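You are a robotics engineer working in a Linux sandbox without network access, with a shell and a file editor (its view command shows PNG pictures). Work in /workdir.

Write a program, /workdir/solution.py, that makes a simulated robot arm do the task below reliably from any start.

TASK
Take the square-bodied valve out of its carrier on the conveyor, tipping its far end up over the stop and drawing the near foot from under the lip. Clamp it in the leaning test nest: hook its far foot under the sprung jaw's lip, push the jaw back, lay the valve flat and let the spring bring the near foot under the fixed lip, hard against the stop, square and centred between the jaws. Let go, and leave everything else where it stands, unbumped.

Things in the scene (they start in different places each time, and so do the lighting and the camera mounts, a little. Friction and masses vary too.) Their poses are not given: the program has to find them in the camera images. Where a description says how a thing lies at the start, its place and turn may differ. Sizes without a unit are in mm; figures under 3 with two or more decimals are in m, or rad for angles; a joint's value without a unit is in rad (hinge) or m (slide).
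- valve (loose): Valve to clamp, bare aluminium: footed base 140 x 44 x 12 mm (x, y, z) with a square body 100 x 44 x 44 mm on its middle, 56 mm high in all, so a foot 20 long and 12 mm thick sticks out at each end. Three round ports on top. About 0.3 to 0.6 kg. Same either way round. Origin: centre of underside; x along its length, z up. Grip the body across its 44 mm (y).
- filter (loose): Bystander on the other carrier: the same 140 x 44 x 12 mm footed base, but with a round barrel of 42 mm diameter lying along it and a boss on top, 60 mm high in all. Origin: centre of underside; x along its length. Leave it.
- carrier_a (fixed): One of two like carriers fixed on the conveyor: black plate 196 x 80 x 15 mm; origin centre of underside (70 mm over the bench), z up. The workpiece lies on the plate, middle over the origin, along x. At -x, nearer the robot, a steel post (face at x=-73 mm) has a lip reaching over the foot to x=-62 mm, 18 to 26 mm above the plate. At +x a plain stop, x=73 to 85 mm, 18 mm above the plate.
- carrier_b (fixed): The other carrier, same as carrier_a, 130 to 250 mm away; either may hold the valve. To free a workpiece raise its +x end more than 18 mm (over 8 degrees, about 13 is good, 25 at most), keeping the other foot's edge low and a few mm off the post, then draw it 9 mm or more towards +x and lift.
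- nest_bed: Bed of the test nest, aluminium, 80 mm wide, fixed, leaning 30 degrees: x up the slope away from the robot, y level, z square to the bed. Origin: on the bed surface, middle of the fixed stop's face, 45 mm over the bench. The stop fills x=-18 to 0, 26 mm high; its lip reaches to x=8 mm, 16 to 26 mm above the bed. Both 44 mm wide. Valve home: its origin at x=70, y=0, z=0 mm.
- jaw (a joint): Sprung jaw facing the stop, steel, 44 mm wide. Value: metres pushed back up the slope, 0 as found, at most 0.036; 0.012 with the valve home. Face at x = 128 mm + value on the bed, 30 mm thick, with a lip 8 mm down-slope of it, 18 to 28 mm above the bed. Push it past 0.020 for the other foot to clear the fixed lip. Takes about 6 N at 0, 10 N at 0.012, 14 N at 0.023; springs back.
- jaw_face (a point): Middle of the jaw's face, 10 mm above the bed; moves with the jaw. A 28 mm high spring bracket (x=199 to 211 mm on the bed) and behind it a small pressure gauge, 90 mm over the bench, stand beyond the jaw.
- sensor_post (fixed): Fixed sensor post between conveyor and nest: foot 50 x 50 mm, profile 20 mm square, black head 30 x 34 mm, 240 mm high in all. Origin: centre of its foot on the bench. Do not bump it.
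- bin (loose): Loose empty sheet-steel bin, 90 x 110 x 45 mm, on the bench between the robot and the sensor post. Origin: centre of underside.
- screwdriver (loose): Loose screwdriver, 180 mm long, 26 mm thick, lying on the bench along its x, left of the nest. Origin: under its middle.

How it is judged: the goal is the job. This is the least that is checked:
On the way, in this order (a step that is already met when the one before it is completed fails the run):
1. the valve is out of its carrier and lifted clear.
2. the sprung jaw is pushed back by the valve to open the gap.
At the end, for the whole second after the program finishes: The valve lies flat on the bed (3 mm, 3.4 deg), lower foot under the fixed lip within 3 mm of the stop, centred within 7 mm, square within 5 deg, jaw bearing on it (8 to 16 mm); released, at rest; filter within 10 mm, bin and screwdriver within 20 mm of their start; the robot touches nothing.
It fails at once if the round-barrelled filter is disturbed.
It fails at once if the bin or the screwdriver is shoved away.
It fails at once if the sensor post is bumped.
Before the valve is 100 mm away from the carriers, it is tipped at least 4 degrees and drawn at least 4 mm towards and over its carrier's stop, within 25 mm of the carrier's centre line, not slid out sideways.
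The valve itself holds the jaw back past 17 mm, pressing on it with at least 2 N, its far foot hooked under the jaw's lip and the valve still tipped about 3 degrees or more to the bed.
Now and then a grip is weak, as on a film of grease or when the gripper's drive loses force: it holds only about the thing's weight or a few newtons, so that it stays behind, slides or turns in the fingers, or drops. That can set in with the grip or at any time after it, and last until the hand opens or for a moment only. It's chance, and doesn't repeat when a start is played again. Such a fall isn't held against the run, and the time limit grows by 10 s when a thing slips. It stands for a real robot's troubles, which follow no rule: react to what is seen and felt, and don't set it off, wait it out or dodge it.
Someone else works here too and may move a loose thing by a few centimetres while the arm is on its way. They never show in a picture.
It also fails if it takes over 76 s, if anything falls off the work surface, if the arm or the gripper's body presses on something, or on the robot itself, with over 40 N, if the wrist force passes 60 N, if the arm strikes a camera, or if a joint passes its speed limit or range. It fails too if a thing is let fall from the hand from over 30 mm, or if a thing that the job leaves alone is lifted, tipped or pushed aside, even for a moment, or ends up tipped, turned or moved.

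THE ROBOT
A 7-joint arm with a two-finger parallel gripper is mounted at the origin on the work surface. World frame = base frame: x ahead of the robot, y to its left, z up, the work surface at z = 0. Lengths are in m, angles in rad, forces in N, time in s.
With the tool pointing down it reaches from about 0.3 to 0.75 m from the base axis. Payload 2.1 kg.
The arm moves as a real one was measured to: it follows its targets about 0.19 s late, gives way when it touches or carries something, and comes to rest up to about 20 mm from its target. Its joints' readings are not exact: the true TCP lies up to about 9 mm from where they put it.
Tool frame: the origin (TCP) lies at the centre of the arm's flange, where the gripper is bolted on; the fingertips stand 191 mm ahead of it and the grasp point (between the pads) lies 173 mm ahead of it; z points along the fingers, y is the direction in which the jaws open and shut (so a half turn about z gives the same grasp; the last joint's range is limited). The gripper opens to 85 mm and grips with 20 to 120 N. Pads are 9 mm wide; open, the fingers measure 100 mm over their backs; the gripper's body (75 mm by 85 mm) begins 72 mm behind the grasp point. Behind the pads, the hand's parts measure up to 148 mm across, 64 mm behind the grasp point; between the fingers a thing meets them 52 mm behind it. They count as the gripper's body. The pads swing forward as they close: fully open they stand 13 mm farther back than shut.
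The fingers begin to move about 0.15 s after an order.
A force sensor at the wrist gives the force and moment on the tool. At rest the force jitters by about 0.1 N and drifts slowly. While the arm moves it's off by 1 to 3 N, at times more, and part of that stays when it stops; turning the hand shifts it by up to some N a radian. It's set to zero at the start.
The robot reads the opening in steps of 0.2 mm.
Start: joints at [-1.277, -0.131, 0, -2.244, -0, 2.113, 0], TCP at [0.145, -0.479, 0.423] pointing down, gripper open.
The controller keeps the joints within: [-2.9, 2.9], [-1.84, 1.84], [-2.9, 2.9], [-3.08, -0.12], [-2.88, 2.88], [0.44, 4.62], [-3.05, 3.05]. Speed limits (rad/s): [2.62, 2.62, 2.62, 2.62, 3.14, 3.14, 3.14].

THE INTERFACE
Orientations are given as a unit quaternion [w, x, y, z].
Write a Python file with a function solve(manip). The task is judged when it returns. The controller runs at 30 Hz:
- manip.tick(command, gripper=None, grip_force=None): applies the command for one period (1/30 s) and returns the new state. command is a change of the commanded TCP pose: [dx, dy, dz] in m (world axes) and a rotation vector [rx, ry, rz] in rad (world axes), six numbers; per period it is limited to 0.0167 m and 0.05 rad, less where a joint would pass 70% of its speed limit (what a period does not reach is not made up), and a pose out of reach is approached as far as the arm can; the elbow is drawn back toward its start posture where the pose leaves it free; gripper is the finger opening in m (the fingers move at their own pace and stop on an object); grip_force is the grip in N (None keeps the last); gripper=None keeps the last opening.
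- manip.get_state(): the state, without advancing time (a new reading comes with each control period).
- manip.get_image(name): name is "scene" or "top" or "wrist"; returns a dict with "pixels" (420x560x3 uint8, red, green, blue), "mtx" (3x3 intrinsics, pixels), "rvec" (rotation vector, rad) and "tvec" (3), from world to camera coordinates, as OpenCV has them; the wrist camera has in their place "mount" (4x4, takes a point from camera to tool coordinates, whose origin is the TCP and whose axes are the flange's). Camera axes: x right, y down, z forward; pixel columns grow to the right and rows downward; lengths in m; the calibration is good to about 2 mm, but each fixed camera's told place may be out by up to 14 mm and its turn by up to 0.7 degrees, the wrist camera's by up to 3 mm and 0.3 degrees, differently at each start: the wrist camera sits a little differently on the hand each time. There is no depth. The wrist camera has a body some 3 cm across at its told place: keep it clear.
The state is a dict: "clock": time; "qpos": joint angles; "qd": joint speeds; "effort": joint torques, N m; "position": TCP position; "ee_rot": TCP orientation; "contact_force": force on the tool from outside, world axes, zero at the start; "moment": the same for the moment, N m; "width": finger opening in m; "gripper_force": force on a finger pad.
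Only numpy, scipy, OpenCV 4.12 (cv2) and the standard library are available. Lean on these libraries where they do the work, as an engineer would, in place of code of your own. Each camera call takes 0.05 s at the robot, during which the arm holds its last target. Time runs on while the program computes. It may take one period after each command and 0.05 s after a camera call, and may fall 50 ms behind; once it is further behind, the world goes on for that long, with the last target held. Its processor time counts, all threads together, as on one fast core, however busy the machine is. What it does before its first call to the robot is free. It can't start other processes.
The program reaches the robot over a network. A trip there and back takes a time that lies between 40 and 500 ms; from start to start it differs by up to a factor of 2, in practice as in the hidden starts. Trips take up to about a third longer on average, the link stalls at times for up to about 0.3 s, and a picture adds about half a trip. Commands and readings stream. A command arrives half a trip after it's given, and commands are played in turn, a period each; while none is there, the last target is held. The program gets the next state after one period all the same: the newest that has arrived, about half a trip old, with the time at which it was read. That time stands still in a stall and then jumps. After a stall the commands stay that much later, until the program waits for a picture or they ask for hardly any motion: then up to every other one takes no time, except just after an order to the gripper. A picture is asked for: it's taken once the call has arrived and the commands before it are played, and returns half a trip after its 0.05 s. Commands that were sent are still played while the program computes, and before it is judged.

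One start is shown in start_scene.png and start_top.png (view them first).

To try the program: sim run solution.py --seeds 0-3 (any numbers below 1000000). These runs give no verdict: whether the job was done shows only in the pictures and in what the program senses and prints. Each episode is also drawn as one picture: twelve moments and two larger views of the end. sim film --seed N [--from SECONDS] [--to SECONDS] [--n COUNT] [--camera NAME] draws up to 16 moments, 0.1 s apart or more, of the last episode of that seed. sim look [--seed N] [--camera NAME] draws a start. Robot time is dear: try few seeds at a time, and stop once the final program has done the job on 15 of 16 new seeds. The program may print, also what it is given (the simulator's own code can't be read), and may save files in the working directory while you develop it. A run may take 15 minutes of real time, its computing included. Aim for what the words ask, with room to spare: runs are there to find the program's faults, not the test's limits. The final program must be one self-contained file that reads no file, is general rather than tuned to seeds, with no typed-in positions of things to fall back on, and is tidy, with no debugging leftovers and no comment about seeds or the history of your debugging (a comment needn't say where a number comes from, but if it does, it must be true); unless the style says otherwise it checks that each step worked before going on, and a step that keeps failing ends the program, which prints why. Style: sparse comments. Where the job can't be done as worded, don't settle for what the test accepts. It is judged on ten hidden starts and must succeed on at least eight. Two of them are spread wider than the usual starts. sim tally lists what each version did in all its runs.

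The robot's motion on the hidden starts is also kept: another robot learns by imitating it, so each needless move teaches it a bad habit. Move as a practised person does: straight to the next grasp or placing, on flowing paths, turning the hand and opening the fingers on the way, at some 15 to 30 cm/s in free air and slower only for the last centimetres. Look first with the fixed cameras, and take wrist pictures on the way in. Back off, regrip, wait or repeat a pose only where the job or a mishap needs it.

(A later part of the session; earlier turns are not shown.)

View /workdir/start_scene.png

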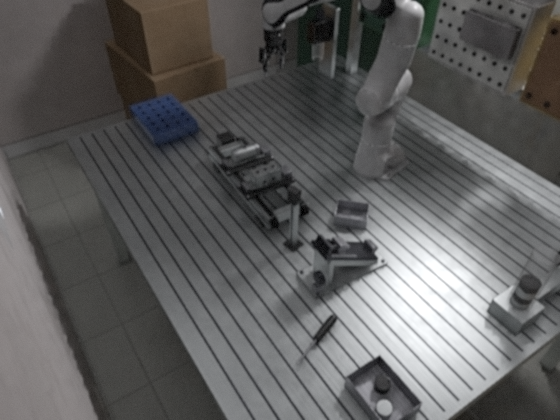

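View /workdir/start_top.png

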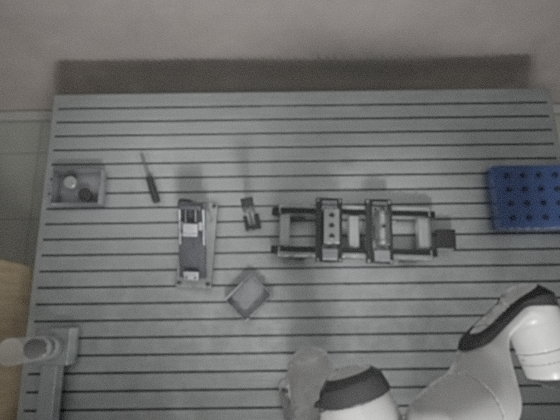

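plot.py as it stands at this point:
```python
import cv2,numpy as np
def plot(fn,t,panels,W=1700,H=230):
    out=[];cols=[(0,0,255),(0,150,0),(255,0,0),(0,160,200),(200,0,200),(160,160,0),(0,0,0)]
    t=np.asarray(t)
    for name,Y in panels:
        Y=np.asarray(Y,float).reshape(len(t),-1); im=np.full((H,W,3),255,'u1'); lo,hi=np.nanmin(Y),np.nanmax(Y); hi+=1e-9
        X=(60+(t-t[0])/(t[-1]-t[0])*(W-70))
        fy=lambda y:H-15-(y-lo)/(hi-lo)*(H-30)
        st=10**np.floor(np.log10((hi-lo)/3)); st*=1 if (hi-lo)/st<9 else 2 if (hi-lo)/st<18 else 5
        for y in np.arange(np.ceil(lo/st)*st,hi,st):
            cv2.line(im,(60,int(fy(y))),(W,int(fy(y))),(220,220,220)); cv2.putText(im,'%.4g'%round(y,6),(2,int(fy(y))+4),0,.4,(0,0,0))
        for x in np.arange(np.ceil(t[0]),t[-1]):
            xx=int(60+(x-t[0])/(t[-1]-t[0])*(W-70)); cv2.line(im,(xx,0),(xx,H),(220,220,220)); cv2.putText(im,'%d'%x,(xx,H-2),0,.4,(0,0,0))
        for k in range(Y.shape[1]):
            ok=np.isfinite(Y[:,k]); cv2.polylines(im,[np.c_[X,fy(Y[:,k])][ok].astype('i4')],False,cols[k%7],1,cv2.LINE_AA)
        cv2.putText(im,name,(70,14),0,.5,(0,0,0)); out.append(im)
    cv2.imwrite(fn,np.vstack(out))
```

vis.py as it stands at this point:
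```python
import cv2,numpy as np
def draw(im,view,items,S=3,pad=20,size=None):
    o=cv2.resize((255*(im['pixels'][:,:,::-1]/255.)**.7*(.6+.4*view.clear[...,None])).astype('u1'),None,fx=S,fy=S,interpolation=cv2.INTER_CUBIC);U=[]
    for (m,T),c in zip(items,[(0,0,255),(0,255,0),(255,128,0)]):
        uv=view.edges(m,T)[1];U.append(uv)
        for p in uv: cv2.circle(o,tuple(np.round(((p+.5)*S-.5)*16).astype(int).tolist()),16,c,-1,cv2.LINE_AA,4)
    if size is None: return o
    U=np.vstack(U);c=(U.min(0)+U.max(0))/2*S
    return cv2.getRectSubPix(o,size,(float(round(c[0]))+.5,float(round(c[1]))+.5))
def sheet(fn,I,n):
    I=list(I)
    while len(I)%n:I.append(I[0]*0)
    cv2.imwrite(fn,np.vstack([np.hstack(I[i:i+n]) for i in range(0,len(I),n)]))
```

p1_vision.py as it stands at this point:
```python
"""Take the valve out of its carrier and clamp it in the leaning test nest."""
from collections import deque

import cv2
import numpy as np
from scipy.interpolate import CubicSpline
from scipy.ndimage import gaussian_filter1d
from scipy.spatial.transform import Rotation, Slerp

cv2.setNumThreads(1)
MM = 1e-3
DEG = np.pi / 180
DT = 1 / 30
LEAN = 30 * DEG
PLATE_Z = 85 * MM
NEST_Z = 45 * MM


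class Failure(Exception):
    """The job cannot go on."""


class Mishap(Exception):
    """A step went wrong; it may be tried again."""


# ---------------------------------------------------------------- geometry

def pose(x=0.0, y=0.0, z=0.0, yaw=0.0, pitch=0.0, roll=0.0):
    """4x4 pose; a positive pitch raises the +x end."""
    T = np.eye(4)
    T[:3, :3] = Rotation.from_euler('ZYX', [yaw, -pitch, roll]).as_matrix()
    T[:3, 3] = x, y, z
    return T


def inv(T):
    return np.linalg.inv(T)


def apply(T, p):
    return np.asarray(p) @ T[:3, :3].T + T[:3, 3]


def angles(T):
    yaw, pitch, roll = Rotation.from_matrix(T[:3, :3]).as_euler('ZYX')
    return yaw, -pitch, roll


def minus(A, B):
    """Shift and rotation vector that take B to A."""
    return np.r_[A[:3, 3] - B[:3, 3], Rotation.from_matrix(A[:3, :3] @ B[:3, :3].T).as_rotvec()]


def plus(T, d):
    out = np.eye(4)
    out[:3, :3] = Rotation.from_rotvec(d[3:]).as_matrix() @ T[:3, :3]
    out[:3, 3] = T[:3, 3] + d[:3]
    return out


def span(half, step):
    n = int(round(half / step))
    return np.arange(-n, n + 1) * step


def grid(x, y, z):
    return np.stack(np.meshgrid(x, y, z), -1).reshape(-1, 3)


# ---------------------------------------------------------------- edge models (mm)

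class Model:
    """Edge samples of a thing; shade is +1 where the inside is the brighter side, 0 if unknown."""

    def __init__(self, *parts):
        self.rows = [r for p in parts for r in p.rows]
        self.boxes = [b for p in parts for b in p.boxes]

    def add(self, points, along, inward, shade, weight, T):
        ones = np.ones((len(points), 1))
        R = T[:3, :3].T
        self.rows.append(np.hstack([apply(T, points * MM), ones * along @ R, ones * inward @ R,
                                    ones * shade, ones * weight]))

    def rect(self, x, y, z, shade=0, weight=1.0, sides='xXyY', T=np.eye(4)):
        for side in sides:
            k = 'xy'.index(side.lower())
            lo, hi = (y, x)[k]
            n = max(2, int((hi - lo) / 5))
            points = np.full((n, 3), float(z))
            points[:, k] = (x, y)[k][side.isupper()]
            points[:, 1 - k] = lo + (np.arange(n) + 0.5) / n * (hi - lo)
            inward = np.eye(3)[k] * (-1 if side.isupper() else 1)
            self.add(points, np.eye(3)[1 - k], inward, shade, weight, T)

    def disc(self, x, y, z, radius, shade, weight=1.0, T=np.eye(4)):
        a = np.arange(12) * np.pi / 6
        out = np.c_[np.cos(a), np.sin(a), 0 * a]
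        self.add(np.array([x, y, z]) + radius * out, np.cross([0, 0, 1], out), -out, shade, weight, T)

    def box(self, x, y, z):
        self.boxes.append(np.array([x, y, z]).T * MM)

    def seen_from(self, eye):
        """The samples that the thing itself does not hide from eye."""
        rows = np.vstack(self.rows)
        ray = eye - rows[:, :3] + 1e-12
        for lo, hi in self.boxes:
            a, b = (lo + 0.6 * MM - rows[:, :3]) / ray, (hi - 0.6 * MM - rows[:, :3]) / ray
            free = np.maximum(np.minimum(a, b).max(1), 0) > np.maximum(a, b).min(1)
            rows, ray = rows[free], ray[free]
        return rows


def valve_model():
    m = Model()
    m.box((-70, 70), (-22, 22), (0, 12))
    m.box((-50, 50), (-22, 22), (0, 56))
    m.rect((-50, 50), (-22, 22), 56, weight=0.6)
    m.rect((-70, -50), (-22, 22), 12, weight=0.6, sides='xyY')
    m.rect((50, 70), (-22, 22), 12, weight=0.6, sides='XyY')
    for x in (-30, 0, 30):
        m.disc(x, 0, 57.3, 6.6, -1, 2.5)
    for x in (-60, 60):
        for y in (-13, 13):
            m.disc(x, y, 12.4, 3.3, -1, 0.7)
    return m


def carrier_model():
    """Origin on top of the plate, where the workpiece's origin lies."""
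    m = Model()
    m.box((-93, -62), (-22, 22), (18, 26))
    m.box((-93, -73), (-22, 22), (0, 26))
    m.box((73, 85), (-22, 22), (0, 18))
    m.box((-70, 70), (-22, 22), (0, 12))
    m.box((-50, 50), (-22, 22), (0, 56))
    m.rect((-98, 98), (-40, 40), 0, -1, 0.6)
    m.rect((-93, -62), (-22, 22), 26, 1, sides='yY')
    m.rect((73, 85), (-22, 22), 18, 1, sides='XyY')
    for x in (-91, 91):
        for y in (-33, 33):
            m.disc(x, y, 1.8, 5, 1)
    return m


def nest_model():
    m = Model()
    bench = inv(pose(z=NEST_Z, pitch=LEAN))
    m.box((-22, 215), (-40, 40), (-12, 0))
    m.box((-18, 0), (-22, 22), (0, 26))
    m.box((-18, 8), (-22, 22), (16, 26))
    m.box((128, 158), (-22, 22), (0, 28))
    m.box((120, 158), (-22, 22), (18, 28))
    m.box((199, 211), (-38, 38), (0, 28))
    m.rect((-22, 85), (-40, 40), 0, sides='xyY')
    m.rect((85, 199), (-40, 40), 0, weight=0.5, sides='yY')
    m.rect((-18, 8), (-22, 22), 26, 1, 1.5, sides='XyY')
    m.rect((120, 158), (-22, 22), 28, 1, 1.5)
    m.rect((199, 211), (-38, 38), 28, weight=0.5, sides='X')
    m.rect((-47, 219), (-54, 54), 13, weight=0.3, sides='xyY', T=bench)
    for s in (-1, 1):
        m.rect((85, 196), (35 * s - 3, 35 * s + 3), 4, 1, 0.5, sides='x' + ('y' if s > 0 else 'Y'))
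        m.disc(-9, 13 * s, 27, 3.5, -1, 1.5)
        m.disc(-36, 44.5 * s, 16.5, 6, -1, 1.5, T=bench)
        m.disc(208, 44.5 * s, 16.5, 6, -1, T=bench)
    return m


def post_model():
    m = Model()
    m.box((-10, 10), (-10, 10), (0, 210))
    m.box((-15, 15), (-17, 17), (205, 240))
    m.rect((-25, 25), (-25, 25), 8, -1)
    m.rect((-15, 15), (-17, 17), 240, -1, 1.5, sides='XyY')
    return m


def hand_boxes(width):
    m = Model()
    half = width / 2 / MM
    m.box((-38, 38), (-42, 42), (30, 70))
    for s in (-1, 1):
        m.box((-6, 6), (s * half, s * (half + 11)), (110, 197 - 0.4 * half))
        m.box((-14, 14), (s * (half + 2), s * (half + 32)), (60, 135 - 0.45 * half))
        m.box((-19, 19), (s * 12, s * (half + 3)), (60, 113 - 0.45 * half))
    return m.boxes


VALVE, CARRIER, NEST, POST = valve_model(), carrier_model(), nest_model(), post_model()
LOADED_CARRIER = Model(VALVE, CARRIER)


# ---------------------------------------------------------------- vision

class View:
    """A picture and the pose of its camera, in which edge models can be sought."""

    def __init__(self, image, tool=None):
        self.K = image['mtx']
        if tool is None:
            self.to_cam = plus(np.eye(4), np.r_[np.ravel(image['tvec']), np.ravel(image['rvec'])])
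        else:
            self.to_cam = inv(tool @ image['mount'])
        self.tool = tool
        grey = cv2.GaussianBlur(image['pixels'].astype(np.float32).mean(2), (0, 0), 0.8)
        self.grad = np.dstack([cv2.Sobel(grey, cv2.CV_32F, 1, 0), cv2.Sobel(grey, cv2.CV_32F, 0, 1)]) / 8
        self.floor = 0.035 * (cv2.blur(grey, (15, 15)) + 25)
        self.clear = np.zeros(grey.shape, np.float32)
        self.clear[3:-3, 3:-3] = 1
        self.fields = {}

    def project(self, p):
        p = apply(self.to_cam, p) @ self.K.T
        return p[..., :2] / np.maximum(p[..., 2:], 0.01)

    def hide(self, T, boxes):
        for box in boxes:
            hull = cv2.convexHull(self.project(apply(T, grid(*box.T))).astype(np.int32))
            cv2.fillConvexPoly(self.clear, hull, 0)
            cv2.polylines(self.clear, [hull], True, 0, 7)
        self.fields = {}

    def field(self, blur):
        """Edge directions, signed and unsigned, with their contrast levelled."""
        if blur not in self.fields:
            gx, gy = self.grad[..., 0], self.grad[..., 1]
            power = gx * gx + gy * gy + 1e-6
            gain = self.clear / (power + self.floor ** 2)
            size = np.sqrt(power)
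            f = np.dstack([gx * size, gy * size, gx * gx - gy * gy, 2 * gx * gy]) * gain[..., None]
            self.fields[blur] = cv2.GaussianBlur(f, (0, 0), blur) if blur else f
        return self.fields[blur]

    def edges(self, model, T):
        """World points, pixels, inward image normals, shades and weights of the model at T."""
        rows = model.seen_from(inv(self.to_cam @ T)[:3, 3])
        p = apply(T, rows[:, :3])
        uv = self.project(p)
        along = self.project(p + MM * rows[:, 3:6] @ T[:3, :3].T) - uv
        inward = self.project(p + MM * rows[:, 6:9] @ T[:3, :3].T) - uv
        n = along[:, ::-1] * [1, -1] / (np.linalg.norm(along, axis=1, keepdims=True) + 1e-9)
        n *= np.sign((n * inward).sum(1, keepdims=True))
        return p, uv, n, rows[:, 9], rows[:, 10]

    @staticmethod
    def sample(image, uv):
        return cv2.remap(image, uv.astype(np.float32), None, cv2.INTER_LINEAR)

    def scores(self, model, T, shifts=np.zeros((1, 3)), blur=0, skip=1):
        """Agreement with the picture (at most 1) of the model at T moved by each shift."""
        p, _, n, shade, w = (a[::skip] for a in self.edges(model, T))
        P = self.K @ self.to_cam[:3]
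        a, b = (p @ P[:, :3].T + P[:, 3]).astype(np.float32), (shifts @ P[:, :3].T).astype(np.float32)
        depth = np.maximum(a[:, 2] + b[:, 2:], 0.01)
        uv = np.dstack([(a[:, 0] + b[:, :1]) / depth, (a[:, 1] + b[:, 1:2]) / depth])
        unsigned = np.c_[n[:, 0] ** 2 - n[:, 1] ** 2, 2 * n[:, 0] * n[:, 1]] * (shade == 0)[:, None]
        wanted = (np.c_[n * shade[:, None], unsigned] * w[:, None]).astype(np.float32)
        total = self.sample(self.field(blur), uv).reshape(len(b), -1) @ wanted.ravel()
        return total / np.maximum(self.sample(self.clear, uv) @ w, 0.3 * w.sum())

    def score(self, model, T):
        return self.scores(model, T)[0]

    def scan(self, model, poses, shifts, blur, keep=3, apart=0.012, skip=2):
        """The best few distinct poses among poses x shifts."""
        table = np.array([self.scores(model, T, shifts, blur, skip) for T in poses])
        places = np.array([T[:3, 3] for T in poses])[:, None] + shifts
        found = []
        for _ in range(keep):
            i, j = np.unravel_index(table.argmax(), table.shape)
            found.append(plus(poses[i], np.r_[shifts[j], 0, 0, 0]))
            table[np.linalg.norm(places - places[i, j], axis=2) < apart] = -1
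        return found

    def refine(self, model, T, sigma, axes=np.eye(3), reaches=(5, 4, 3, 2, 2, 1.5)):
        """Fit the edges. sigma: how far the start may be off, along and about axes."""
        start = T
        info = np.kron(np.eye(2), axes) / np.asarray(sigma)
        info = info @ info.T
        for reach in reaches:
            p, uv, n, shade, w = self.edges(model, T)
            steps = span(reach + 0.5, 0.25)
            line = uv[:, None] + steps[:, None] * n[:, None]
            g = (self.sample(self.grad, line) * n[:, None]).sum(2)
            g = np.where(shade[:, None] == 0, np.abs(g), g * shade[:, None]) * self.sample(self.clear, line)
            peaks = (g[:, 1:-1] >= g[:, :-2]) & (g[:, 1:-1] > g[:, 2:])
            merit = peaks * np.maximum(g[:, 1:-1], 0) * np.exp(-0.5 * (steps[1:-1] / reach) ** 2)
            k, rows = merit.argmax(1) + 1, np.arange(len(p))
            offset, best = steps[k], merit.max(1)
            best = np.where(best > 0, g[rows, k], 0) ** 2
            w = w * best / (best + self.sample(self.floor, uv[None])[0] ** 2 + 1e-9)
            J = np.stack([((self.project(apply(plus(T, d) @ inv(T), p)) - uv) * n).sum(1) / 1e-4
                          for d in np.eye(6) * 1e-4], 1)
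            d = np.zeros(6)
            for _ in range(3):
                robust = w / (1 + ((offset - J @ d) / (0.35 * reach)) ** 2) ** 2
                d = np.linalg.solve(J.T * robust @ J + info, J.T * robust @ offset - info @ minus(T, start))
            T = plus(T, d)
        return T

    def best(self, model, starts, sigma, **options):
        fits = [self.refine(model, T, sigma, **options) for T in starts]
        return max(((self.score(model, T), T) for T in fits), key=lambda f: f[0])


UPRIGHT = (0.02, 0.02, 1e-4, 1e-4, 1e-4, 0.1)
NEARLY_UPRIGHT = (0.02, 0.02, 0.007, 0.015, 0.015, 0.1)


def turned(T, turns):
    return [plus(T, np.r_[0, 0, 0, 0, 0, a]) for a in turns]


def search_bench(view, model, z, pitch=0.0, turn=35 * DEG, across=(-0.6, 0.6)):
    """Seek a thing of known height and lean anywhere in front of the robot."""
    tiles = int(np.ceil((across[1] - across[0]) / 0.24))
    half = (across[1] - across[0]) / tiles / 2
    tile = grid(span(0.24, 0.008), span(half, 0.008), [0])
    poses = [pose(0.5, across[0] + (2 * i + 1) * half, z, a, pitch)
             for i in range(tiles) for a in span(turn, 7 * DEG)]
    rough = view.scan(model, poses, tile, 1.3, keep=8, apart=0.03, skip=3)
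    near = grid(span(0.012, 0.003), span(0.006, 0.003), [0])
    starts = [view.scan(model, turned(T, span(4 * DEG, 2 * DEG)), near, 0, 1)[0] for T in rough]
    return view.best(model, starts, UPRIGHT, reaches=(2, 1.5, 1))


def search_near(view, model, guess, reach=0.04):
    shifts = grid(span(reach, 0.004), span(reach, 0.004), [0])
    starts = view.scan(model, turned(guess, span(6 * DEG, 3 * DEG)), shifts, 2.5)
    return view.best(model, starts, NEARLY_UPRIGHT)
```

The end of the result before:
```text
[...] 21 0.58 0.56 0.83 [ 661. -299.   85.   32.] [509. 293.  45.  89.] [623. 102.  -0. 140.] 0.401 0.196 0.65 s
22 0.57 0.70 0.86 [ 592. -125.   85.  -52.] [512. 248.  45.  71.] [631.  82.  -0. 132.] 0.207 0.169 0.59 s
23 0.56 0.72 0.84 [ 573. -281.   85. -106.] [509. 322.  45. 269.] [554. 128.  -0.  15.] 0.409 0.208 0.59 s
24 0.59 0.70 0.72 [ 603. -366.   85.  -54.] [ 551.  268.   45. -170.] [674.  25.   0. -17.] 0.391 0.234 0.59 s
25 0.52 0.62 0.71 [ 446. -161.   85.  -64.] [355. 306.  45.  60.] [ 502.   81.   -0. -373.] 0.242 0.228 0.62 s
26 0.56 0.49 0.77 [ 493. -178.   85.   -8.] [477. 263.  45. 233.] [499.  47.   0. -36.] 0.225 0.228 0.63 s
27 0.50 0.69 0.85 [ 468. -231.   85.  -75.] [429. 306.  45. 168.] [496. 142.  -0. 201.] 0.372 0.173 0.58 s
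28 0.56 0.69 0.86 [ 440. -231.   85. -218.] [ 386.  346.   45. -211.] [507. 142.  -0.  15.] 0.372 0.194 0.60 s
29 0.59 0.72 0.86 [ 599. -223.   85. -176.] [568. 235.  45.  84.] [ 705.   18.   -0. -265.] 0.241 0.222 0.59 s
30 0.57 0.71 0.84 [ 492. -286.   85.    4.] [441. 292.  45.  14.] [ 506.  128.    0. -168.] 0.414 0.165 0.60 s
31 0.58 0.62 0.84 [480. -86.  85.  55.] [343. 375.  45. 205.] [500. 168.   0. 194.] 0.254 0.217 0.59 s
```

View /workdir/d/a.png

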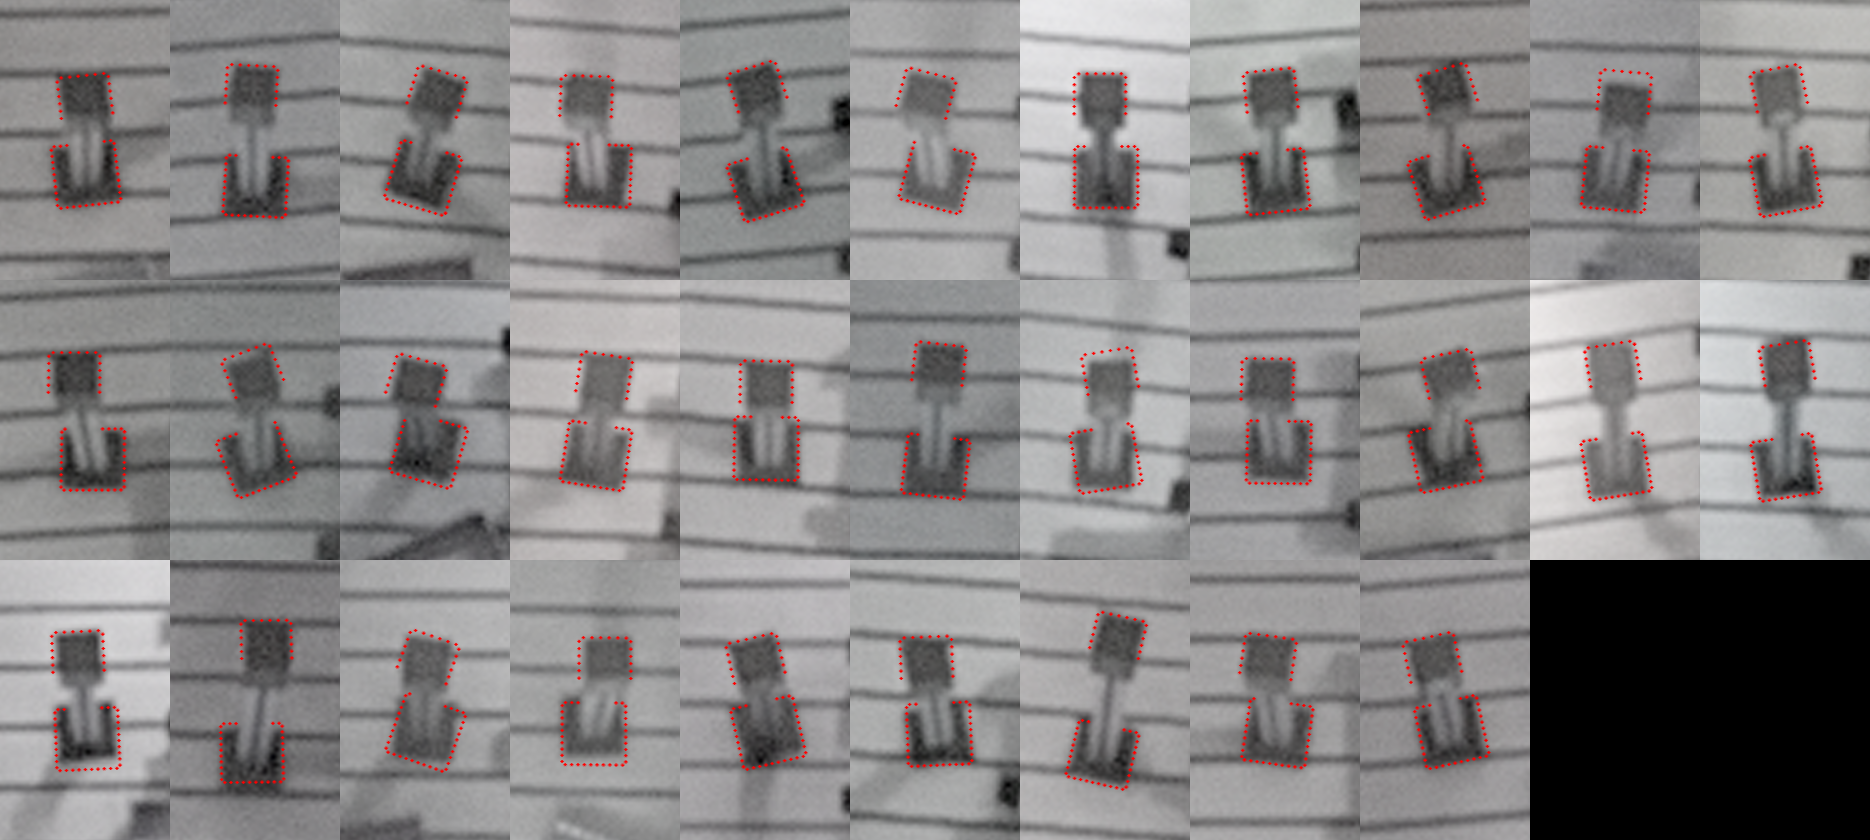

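```bash
cd /workdir; cat > p2_arm.py <<'E'


# ---------------------------------------------------------------- arm

# The hand frame lies at the grasp point, x as the tool's, z towards the wrist.
FLANGE = pose(z=0.173, roll=np.pi)
LINKS = [pose(a, roll=twist * np.pi / 2) @ pose(z=d) for a, d, twist in (
    (0, 0.333, 0), (0, 0, -1), (0, 0.316, 1), (0.0825, 0, 1), (-0.0825, 0.384, -1), (0, 0, 1), (0.088, 0.107, 1))]
START_JOINTS = np.array([-1.277, -0.131, 0, -2.244, 0, 2.113, 0])
JOINT_STIFFNESS = np.diag([40.0, 30, 50, 25, 35, 25, 10])
JOINT_DAMPING = np.diag([4.0, 6, 5, 5, 3, 2, 1])
TOOL_STIFFNESS = np.diag([400.0] * 3 + [15] * 3)
TOOL_DAMPING = np.diag([37.0] * 3 + [2] * 3)
FRICTION = np.array([0.92, 1.19, 0.74, 0.95, 0.80, 0.72, 0.53])
TORQUE_BIAS = np.array([-0.45, -1.87, 0.50, 1.17, 0, -0.12, 0])
FREE = (1, 1, 1, 1, 1, 1)


def kinematics(q):
    T, frames = np.eye(4), []
    for link, c, s in zip(LINKS, np.cos(q), np.sin(q)):
        T = T @ link @ np.array([[c, -s, 0, 0], [s, c, 0, 0], [0, 0, 1, 0], [0, 0, 0, 1]])
        frames.append(T)
    axes, origins = np.array(frames)[:, :3, 2], np.array(frames)[:, :3, 3]
    return T, np.vstack([np.cross(axes, T[:3, 3] - origins).T, axes.T])


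class Path:
    """Hand poses, a period apart, with the contact expected at each.

    A row: pose (6), working point in the hand (3), force on it (3), share of the valve's weight
    carried (1), and the axes along and about which errors are to be corrected (6).
    """

    def __init__(self, arm):
        self.rows = [arm.row]
        self.marks = {}

    @property
    def end(self):
        return pose(*self.rows[-1][:6])

    def mark(self, name):
        self.marks[name] = len(self.rows)

    def to(self, T, duration, point=(0, 0, 0), force=(0, 0, 0), carry=None, axes=FREE, ease=(1, 1), via=None):
        """Take point straight to its goal, or on a Bezier curve; ease holds the relative end speeds."""
        a = self.rows[-1].copy()
        b = np.r_[T[:3, 3], angles(T), point, force, a[12] if carry is None else carry, axes]
        a[6:9], a[13:] = point, axes
        u = np.linspace(0, 1, max(2, round(duration / DT)) + 1)[1:]
        s = CubicHermiteSpline([0, 1], [0, 1], ease)(u)
        rows = a + s[:, None] * (b - a)
        first, last = apply(self.end, point), apply(T, point)
        line = bezier([first, *(via or []), last], s)
        rows[:, :3] = line - Rotation.from_euler('ZYX', rows[:, 3:6] * [1, -1, 1]).apply(point)
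        self.rows.extend(rows)

    def smoothed(self):
        window = np.hanning(13)[1:-1]
        rows = np.pad(np.array(self.rows), ((5, 5), (0, 0)), 'edge')
        return convolve1d(rows, window / window.sum(), axis=0, mode='nearest')


def bezier(points, s):
    """Points at the shares s of the curve's length."""
    curve = BPoly(np.array(points)[:, None], [0, 1])(np.linspace(0, 1, 60))
    length = np.r_[0, np.cumsum(np.linalg.norm(np.diff(curve, axis=0), axis=1) + 1e-9)]
    return np.column_stack([np.interp(s * length[-1], length, c) for c in curve.T])


class Arm:
    """Follows paths, offsetting the soft arm's target for friction, damping and load."""

    def __init__(self, manip):
        self.manip = manip
        self.state = manip.get_state()
        self.q = START_JOINTS.copy()
        self.command = kinematics(self.q)[0]
        self.start_turn = self.tool()[:3, :3]
        self.row = np.r_[self.hand()[:3, 3], angles(self.hand()), np.zeros(7), FREE]
        self.history = deque([self.row], maxlen=45)
        self.slide = np.zeros(7)
        self.trim = np.zeros(6)
        self.error = np.zeros(6)
        self.velocity = np.zeros(6)
        self.axes = np.eye(3)
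        self.picture_times = []
        self.normal = np.diag([0.3, 0.3, 0.3, 20.0])
        self.evidence = self.normal @ [0, 0, 0, 4.4]
        self.sensor = np.array([0, 0, 0, 4.4])
        self.tare = np.zeros(3)
        self.raw = deque(maxlen=6)

    def tool(self):
        T = np.eye(4)
        T[:3, :3] = Rotation.from_quat(np.roll(self.state['ee_rot'], -1)).as_matrix()
        T[:3, 3] = self.state['position']
        return T

    def hand(self):
        return self.tool() @ inv(FLANGE)

    def picture(self, name):
        before = self.manip.get_state()['clock']
        image = self.manip.get_image(name)
        self.state = self.manip.get_state()
        self.picture_times.append(self.state['clock'] - before)
        self.history.extend([self.row] * self.history.maxlen)
        if name != 'wrist':
            return View(image)
        view = View(image, self.tool())
        view.hide(self.tool(), hand_boxes(self.state['width']))
        return view

    def delay(self):
        """Periods between a command and the reading that shows its effect."""
        return int(np.clip((np.median(self.picture_times) - 0.05) / 1.4 / DT + 2, 3, 24))

    def sensor_terms(self, carried):
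        return np.c_[self.tool()[:3, :3] - self.start_turn, [0, 0, -carried]]

    def force(self):
        """Contact force: the reading less the valve's weight and the sensor's turning offset."""
        return np.mean(self.raw, 0) - self.sensor_terms(self.past()[12]) @ self.sensor - self.tare

    def zero_force(self):
        self.tare += self.force()

    def past(self):
        return self.history[max(0, len(self.history) - 1 - self.delay())]

    def step(self, row, ahead, gripper=None):
        hand, goal = pose(*row[:6]), pose(*row[:6]) @ FLANGE
        T, J = kinematics(self.q)
        pinv = np.linalg.pinv(J)
        null = np.eye(7) - pinv @ J
        elbow = -0.024 * null[:, 2] * self.q[2]
        dq = pinv @ minus(goal, T) + elbow
        self.q = self.q + dq
        coming = pinv @ minus(pose(*ahead[:6]) @ FLANGE, goal) / 3 + elbow

        # Only the part of the error that the link's uncertain delay cannot explain is corrected.
        actual, point = self.hand(), row[6:9]
        lag = self.delay()
        recent = np.array(self.history)[::-1][min(lag - 2, len(self.history) - 1):lag + 7]
        gaps = (recent[:, :6] - np.r_[actual[:3, 3], angles(actual)]) * [1, 1, 1, 0.1, 0.1, 0.1]
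        meant = recent[np.linalg.norm(gaps, axis=1).argmin()]
        frame = np.kron(np.eye(2), self.axes)
        offset = pose(*point)
        self.error = frame.T @ minus(pose(*meant[:6]) @ offset, actual @ offset)
        mask = np.minimum(meant[13:], row[13:])
        error = frame @ (self.error * mask)
        error[:3] += np.cross(error[3:], goal[:3, 3] - apply(hand, point))
        speed = np.linalg.norm(recent[0, :3] - recent[-1, :3]) / (8 * DT)
        calm = 1 / (1 + (speed / 0.07) ** 2)
        limit = np.array([0.02] * 3 + [0.06] * 3)
        self.trim = np.clip(self.trim + calm * error * 0.5 / (lag + 8), -limit, limit)
        urge = coming / 0.003 + calm * (pinv @ error) / 0.07
        self.slide = np.clip(self.slide + np.clip(urge, -0.4, 0.4), -1, 1)

        forces = [(row[9:12], apply(hand, point)), (np.array([0, 0, -row[12] * self.sensor[3]]), hand[:3, 3])]
        wrench = sum(np.r_[f, np.cross(at - goal[:3, 3], f)] for f, at in forces)
        velocity = J @ dq / DT
        inertia = np.r_[3.0 * (velocity - self.velocity)[:3] / DT, 0, 0, 0]
        self.velocity = velocity
        torque = (TORQUE_BIAS + 0.85 * FRICTION * self.slide + J.T @ (inertia - wrench)
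                  + (JOINT_DAMPING + J.T @ TOOL_DAMPING @ J) @ dq / DT)
        yielding = J @ np.linalg.solve(JOINT_STIFFNESS + J.T @ TOOL_STIFFNESS @ J, torque)
        change = minus(plus(goal, yielding + self.trim), self.command)
        change /= max(1, np.linalg.norm(change[:3]) / 0.016, np.linalg.norm(change[3:]) / 0.045)
        self.command = plus(self.command, change)
        self.row = row
        self.history.append(row)
        self.state = self.manip.tick(change, gripper=gripper, grip_force=GRIP_FORCE)
        self.raw.append(self.state['contact_force'])

    def learn_sensor(self, carried):
        """In free air, fit the force sensor's offset and the valve's weight."""
        terms = self.sensor_terms(carried)
        self.normal += terms.T @ terms
        self.evidence += terms.T @ self.state['contact_force']
        self.sensor = np.linalg.solve(self.normal, self.evidence)

    def run(self, path, watch=None, gripper=None):
        """watch is told, each period, which row of the path the newest reading belongs to."""
        rows = path.smoothed()
        for i, row in enumerate(rows):
            self.step(row, rows[min(i + 3, len(rows) - 1)], gripper if i == 0 else None)
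            if watch:
                watch(i - 5 - self.delay())

    def hold(self, done, timeout, watch=None, gripper=None):
        for i in range(round(timeout / DT)):
            if done() and (i or gripper is None):
                return True
            self.step(self.row, self.row, gripper if i == 0 else None)
            if watch:
                watch(np.inf)
        return done()
E
cat > p3_job.py <<'E'


# ---------------------------------------------------------------- the job

GRIP_FORCE = 110
OPEN = 0.085
NEAR_EDGE, FAR_EDGE = pose(-70 * MM), pose(70 * MM)


class Job:
    def __init__(self, manip):
        self.arm = Arm(manip)
        self.carrier = self.nest = self.post = self.valve = self.held = None

    def survey(self):
        view = self.arm.picture('top')
        found, self.carrier = search_bench(view, LOADED_CARRIER, PLATE_Z)
        print('top valve', found)
        found, self.nest = search_bench(view, NEST, NEST_Z, LEAN)
        print('top nest', found)
        between = self.carrier[1, 3] + 0.08, self.nest[1, 3] - 0.06
        found, self.post = search_bench(view, POST, 0, turn=21 * DEG, across=between)
        print('top post', found)
        self.valve = self.carrier

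    def grip_on(self, valve):
        reach = np.linalg.norm(valve[:2, 3])
        return valve @ pose(z=31 * MM, pitch=np.interp(reach, [0.64, 0.72], [-8 * DEG, 0]))

    def arch(self, path, goal, speed, ease, rise, fall):
        """Swing the hand to goal, high enough to clear the sensor post."""
        a, b = path.end[:3, 3], goal[:3, 3]
        s = np.linspace(0, 1, 50)
        for extra in np.arange(0, 0.3, 0.01):
            via = [a + 0.15 * (b - a) * [1, 1, 0] + [0, 0, rise + extra], b + 0.2 * (a - b) * [1, 1, 0] + [0, 0, fall + 0.6 * extra]]
            line = bezier([a, *via, b], s)
            off = np.maximum(np.abs(line[:, :2] - self.post[:2, 3]) - [0.06, 0], 0)
            if np.all(line[:, 2] > np.interp(np.linalg.norm(off, axis=1), [0.07, 0.1, 0.125, 0.13], [0.315, 0.21, 0.19, -1])):
                break
        length = np.linalg.norm(np.diff(line, axis=0), axis=1).sum()
        path.to(goal, max(length / speed, np.linalg.norm(minus(goal, path.end)[3:]) / 0.6, 0.6), ease=ease, via=via)

    def fetch(self):
        arm = self.arm
        path = Path(arm)
        look = plus(self.grip_on(self.valve), np.array([0, 0, 0.075, 0, 0, 0]))
        self.arch(path, look, 0.23, (0.3, 0.2), 0.01, 0.04)
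        arm.run(path, lambda i: arm.learn_sensor(0), gripper=OPEN)
        view = arm.picture('wrist')
        found, loaded = search_near(view, LOADED_CARRIER, self.carrier)
        drift = np.r_[(loaded - self.carrier)[:2, 3], 0, 0, 0, 0]
        self.nest, self.post = plus(self.nest, drift), plus(self.post, drift)
        _, self.carrier = view.best(CARRIER, [loaded], NEARLY_UPRIGHT)
        starts = view.scan(VALVE, turned(self.carrier, span(6 * DEG, 2 * DEG)), grid(span(0.008, 0.002), span(0.02, 0.002), [0]), 1.5)
        found2, self.valve = view.best(VALVE, starts, (0.01, 0.01, 5e-4, 0.002, 0.002, 0.1))
        print('wrist', found, found2, minus(self.valve, self.carrier).round(4))
        arm.zero_force()
        grip = self.grip_on(self.valve)
        path = Path(arm)
        path.to(plus(grip, np.array([0, 0, 0.04, 0, 0, 0])), 0.45, ease=(0.8, 1))
        path.to(grip, 0.6, ease=(1.2, 0.3))
        arm.run(path)
        arm.hold(lambda: arm.state['gripper_force'] > 0.5 * GRIP_FORCE, 2.0, gripper=0.0)
        self.held = inv(arm.hand()) @ self.valve
        self.held[1, 3] = 0
        print('grip', arm.state['width'], arm.state['gripper_force'], minus(arm.hand(), grip).round(4))

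    def lead(self, path, frame, edge, place, tilt, duration, force=(0, 0, 0), **options):
        """Bring an edge of the held valve to place (mm in frame), the valve tilted by tilt degrees."""
        goal = frame @ pose(*np.array(place) * MM, pitch=tilt * DEG) @ inv(self.held @ edge)
        path.to(goal, duration, (self.held @ edge)[:3, 3], frame[:3, :3] @ force, **options)

    def unhook_and_carry(self):
        arm = self.arm
        base = self.valve
        shift = (inv(self.carrier) @ base)[0, 3] / MM
        arm.axes = base[:3, :3]
        on_plate = dict(force=(0, 0, 2), axes=(1, 1, 0, 0, 1, 1))
        path = Path(arm)
        self.lead(path, base, NEAR_EDGE, (-69.5 - shift, 0, 0), 3, 0.3, carry=1, **on_plate)
        self.lead(path, base, NEAR_EDGE, (-67 - shift, 0, 0), 13, 0.6, **on_plate)
        self.lead(path, base, NEAR_EDGE, (-50 - shift, 0, 0), 14, 0.5, **on_plate)
        self.lead(path, base, NEAR_EDGE, (-46 - shift, 0, 35), 14, 0.45, ease=(0.5, 1.5))
        path.mark('clear')
        look = self.nest @ pose(0.125, -0.025, 0.085, pitch=-14 * DEG) @ inv(self.held @ FAR_EDGE)
        self.arch(path, look, 0.24, (0.6, 0.2), 0.08, 0.02)

        def watch(i):
            if i > path.marks['clear']:
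                arm.learn_sensor(1)
        arm.run(path, watch)

    def look_at_nest(self):
        arm = self.arm
        view = arm.picture('wrist')
        hand = arm.hand()
        tries = [hand @ self.held @ pose(z=0.03, pitch=a) @ pose(z=-0.03) for a in span(12 * DEG, 3 * DEG)]
        shifts = grid(span(0.016, 0.002), span(0.004, 0.002), span(0.012, 0.004)) @ hand[:3, :3].T
        found, valve = view.best(VALVE, view.scan(VALVE, tries, shifts, 2), (0.01, 0.003, 0.005, 0.006, 0.05, 0.006), axes=hand[:3, :3])
        print('held', found, (minus(inv(hand) @ valve, self.held) * 1e3).round(1))
        self.held = inv(hand) @ valve
        view.hide(valve, VALVE.boxes)
        found, nest = search_near(view, NEST, self.nest)
        print('nest', found, (minus(nest, self.nest) * 1e3).round(1), arm.sensor.round(2), arm.force().round(2))
        self.nest = nest
        arm.zero_force()

    def clamp(self):
        arm, nest = self.arm, self.nest
        arm.axes = nest[:3, :3]
        on_bed = (1, 1, 0, 0, 1, 1)
        path = Path(arm)
        self.lead(path, nest, FAR_EDGE, (107, 0, 32), -20, 0.7, ease=(0.8, 0.8))
        self.lead(path, nest, FAR_EDGE, (108, 0, 2), -20, 0.7, ease=(1.4, 0.6))
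        self.lead(path, nest, FAR_EDGE, (110, 0, 0), -20, 0.3, (-1, 0, 5), axes=on_bed)
        self.lead(path, nest, FAR_EDGE, (123, 0, 0), -18, 0.45, (-2, 0, 5), axes=on_bed)
        self.lead(path, nest, FAR_EDGE, (125, 0, 0), -18, 0.2, (-8, 0, 5), axes=on_bed)
        self.lead(path, nest, FAR_EDGE, (153, 0, 0), -14, 0.9, (-17.5, 0, 5), axes=on_bed)
        arm.run(path)
        arm.hold(lambda: False, 0.3)
        self.dev_look('pushed')
        path = Path(arm)
        self.lead(path, nest, FAR_EDGE, (156, 0, 0), 0, 1.0, (-16, 0, 5), axes=on_bed)
        flat = dict(axes=(0, 1, 0, 0, 0, 1), point=(0, 0, 0))
        self.lead(path, nest, pose(), (85, 0, 0), 0.5, 0.25, (-14, 0, 5), axes=(0, 1, 0, 0, 0, 1))
        self.lead(path, nest, pose(), (70, 0, 0), 0.5, 0.6, (-8, 0, 4), axes=(0, 1, 0, 0, 0, 1))
        self.lead(path, nest, pose(), (70, 0, 0), 0, 0.35, (0, 0, 1), carry=0, axes=(0, 1, 0, 0, 0, 1))
        arm.run(path)
        arm.hold(lambda: arm.state['width'] > 0.06, 1.5, gripper=OPEN)
        path = Path(arm)
        path.to(path.end @ pose(z=0.08), 0.7, ease=(0.6, 0.6))
        arm.run(path)
        self.dev_look('end')

    def dev_look(self, name):
        arm = self.arm
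        view = arm.picture('wrist')
        guess = arm.hand() @ self.held if name != 'end' else self.nest @ pose(0.07)
        a, valve = view.best(VALVE, view.scan(VALVE, [guess], grid(*[span(0.01, 0.002)] * 3), 2), (0.01, 0.01, 0.005, 0.01, 0.03, 0.03))
        view.hide(valve, VALVE.boxes)
        b, nest = view.best(NEST, view.scan(NEST, [self.nest], grid(*[span(0.01, 0.002)] * 2, [0]), 2), (0.005, 0.005, 0.003, 0.01, 0.01, 0.02))
        rel = inv(nest) @ valve @ FAR_EDGE
        bel = inv(self.nest) @ guess @ FAR_EDGE
        print(name, round(a, 2), round(b, 2), 'seen', (rel[:3, 3] * 1e3).round(1), np.degrees(angles(rel)).round(1), 'believed', (bel[:3, 3] * 1e3).round(1), np.degrees(angles(bel)).round(1), 'F', (arm.force() @ arm.axes).round(1), (minus(nest, self.nest) * 1e3).round(1))


def solve(manip):
    job = Job(manip)
    job.survey()
    job.fetch()
    job.unhook_and_carry()
    job.look_at_nest()
    job.clamp()
E
sed -i 's/from scipy.interpolate import CubicSpline/from scipy.interpolate import BPoly, CubicHermiteSpline/; s/import gaussian_filter1d/import convolve1d/; s/import Rotation, Slerp/import Rotation/' p1_vision.py
cat > hooks.py <<'E'


import pickle, time, os, traceback
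_solve = solve
LOG, IMS, FITS = [], [], []
_step, _vinit, _best = Arm.step, View.__init__, View.best
def step(self, row, ahead, gripper=None):
    _step(self, row, ahead, gripper)
    LOG.append(dict(self.state, row=row, err=self.error.copy(), trim=self.trim.copy(), slide=self.slide.copy(), F=self.force() @ self.axes, axes=self.axes, cmd=self.command, lag=self.delay(), hand=self.hand()))
def vinit(self, image, tool=None):
    _vinit(self, image, tool); self.idx = len(IMS); IMS.append((image, tool, LOG[-1]['clock'] if LOG else 0))
def best(self, model, *a, **k):
    r = _best(self, model, *a, **k); FITS.append((self.idx, [n for n, v in globals().items() if v is model][0], r[0], r[1], self.clear.astype(bool))); return r
Arm.step, View.__init__, View.best = step, vinit, best
def solve(manip):
    np.set_printoptions(suppress=True, linewidth=200)
    try: _solve(manip)
    except Exception: print(traceback.format_exc())
    k = len([f for f in os.listdir('/workdir/runs')]); name = '/workdir/runs/%03d_%d.pkl' % (k, os.getpid())
    pickle.dump(dict(log=LOG, ims=IMS, fits=FITS), open(name, 'wb')); print(name, 'lag', LOG[-1]['lag'] if LOG else 0)
E
mkdir -p runs; cat > mk.sh <<'E'
cat p1_vision.py p2_arm.py p3_job.py > solution.py; cat solution.py hooks.py > dev.py
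E
cat > show.py <<'E'
import sys,glob,pickle,numpy as np
import solution as S
from plot import plot
from vis import *
f=sorted(glob.glob('runs/*%s*'%sys.argv[1]))[-1] if len(sys.argv)>1 else sorted(glob.glob('runs/*'))[-1]
o=pickle.load(open(f,'rb'));L=o['log']
if len(sys.argv)>3: L=[l for l in L if float(sys.argv[2])<l['clock']<float(sys.argv[3])]
A=lambda k:np.array([l[k] for l in L])
t=A('clock');row=A('row');H=A('hand')
P=np.array([(S.apply(h,r[6:9])) for h,r in zip(H,row)])
v=np.r_[0,np.linalg.norm(np.diff(H[:,:3,3],axis=0),axis=1)/np.maximum(np.diff(t),1e-3)]
plot('d/b.png',t,[('speed act/ref',np.c_[v,np.r_[0,np.linalg.norm(np.diff(row[:,:3],axis=0),axis=1)*30]]),('err mm',np.clip(A('err')[:,:3]*1e3,-15,15)),('err mrad',np.clip(A('err')[:,3:]*1e3,-70,70)),('trim',A('trim')[:,:3]*1e3),('F',A('F')),('Fexp',np.einsum('ni,nij->nj',row[:,9:12],A('axes'))),('M',A('moment')),('w, gf',np.c_[A('width')*1e3,A('gripper_force')])])
I=[]
for i,(im,tool,c) in enumerate(o['ims']):
    if tool is None: continue
    v=S.View(im,tool);fs=[x for x in o['fits'] if x[0]==i]
    if fs: v.clear=fs[-1][4].astype('f4')
    I.append(draw(im,v,[(getattr(S,x[1]),x[3]) for x in fs[-3:]],S=2)[:,200:920].copy());cv2.putText(I[-1],'%.1f '%c+' '.join('%s %.2f'%(x[1],x[2]) for x in fs),(5,20),0,.6,(0,0,255),2)
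sheet('d/a.png',I,2 if len(I)<5 else 3)
E
sh mk.sh; sim run dev.py --seeds 0; python3 show.py
```

```text
seed 0: ran (22.49 s, 0.96 s of it while the program computed)
  peaks (forces smoothed over 0.04 s; joint_speed as a share of its limit): {'wrist_N': 41.96, 'joint_speed': 0.24}
  printed:
    top valve 0.5541526837175297
    top nest 0.6976568451560886
    top post 0.8605485116281817
    wrist 0.7901244304264248 0.9079111735026039 [ 0.0003  0.0002  0.0002  0.0001 -0.0001  0.0035]
    grip 0.042431 77.84682412748225 [ 0.0007  0.0024  0.0002  0.005  -0.0006 -0.0016]
    held 0.8872461878364978 [-0.4  1.1  3.3  1.7  0.9 -0.9]
    nest 0.4759471508780547 [ 1.8 10.2 -2.5 -4.4 -6.8 33.7] [-6.11 -2.97  0.36  5.08] [-1.3  -0.11 -0.65]
    pushed 0.91 0.85 seen [141.8   2.8   3. ] [  0.3 -16.   -0.3] believed [143.7   0.4   9.2] [ -0.3 -15.   -0.6] F [-21.6  -2.   13.8] [ -0.5  -1.1   3.9   4.2 -12.   -6.7]
    end 0.47 0.62 seen [146.1   4.2  -0.2] [ 0.  -0.8  0.1] believed [140.   0.  -0.] [ 0. -0. -0.] F [ 1.2 -0.2  0.6] [-3.6 -2.7  4.4 -2.3 -3.3 -8.2]
    /workdir/runs/000_4400.pkl lag 10
seed 0 drawn, picture: /workdir/pics/film_4_0.png
1 run
```

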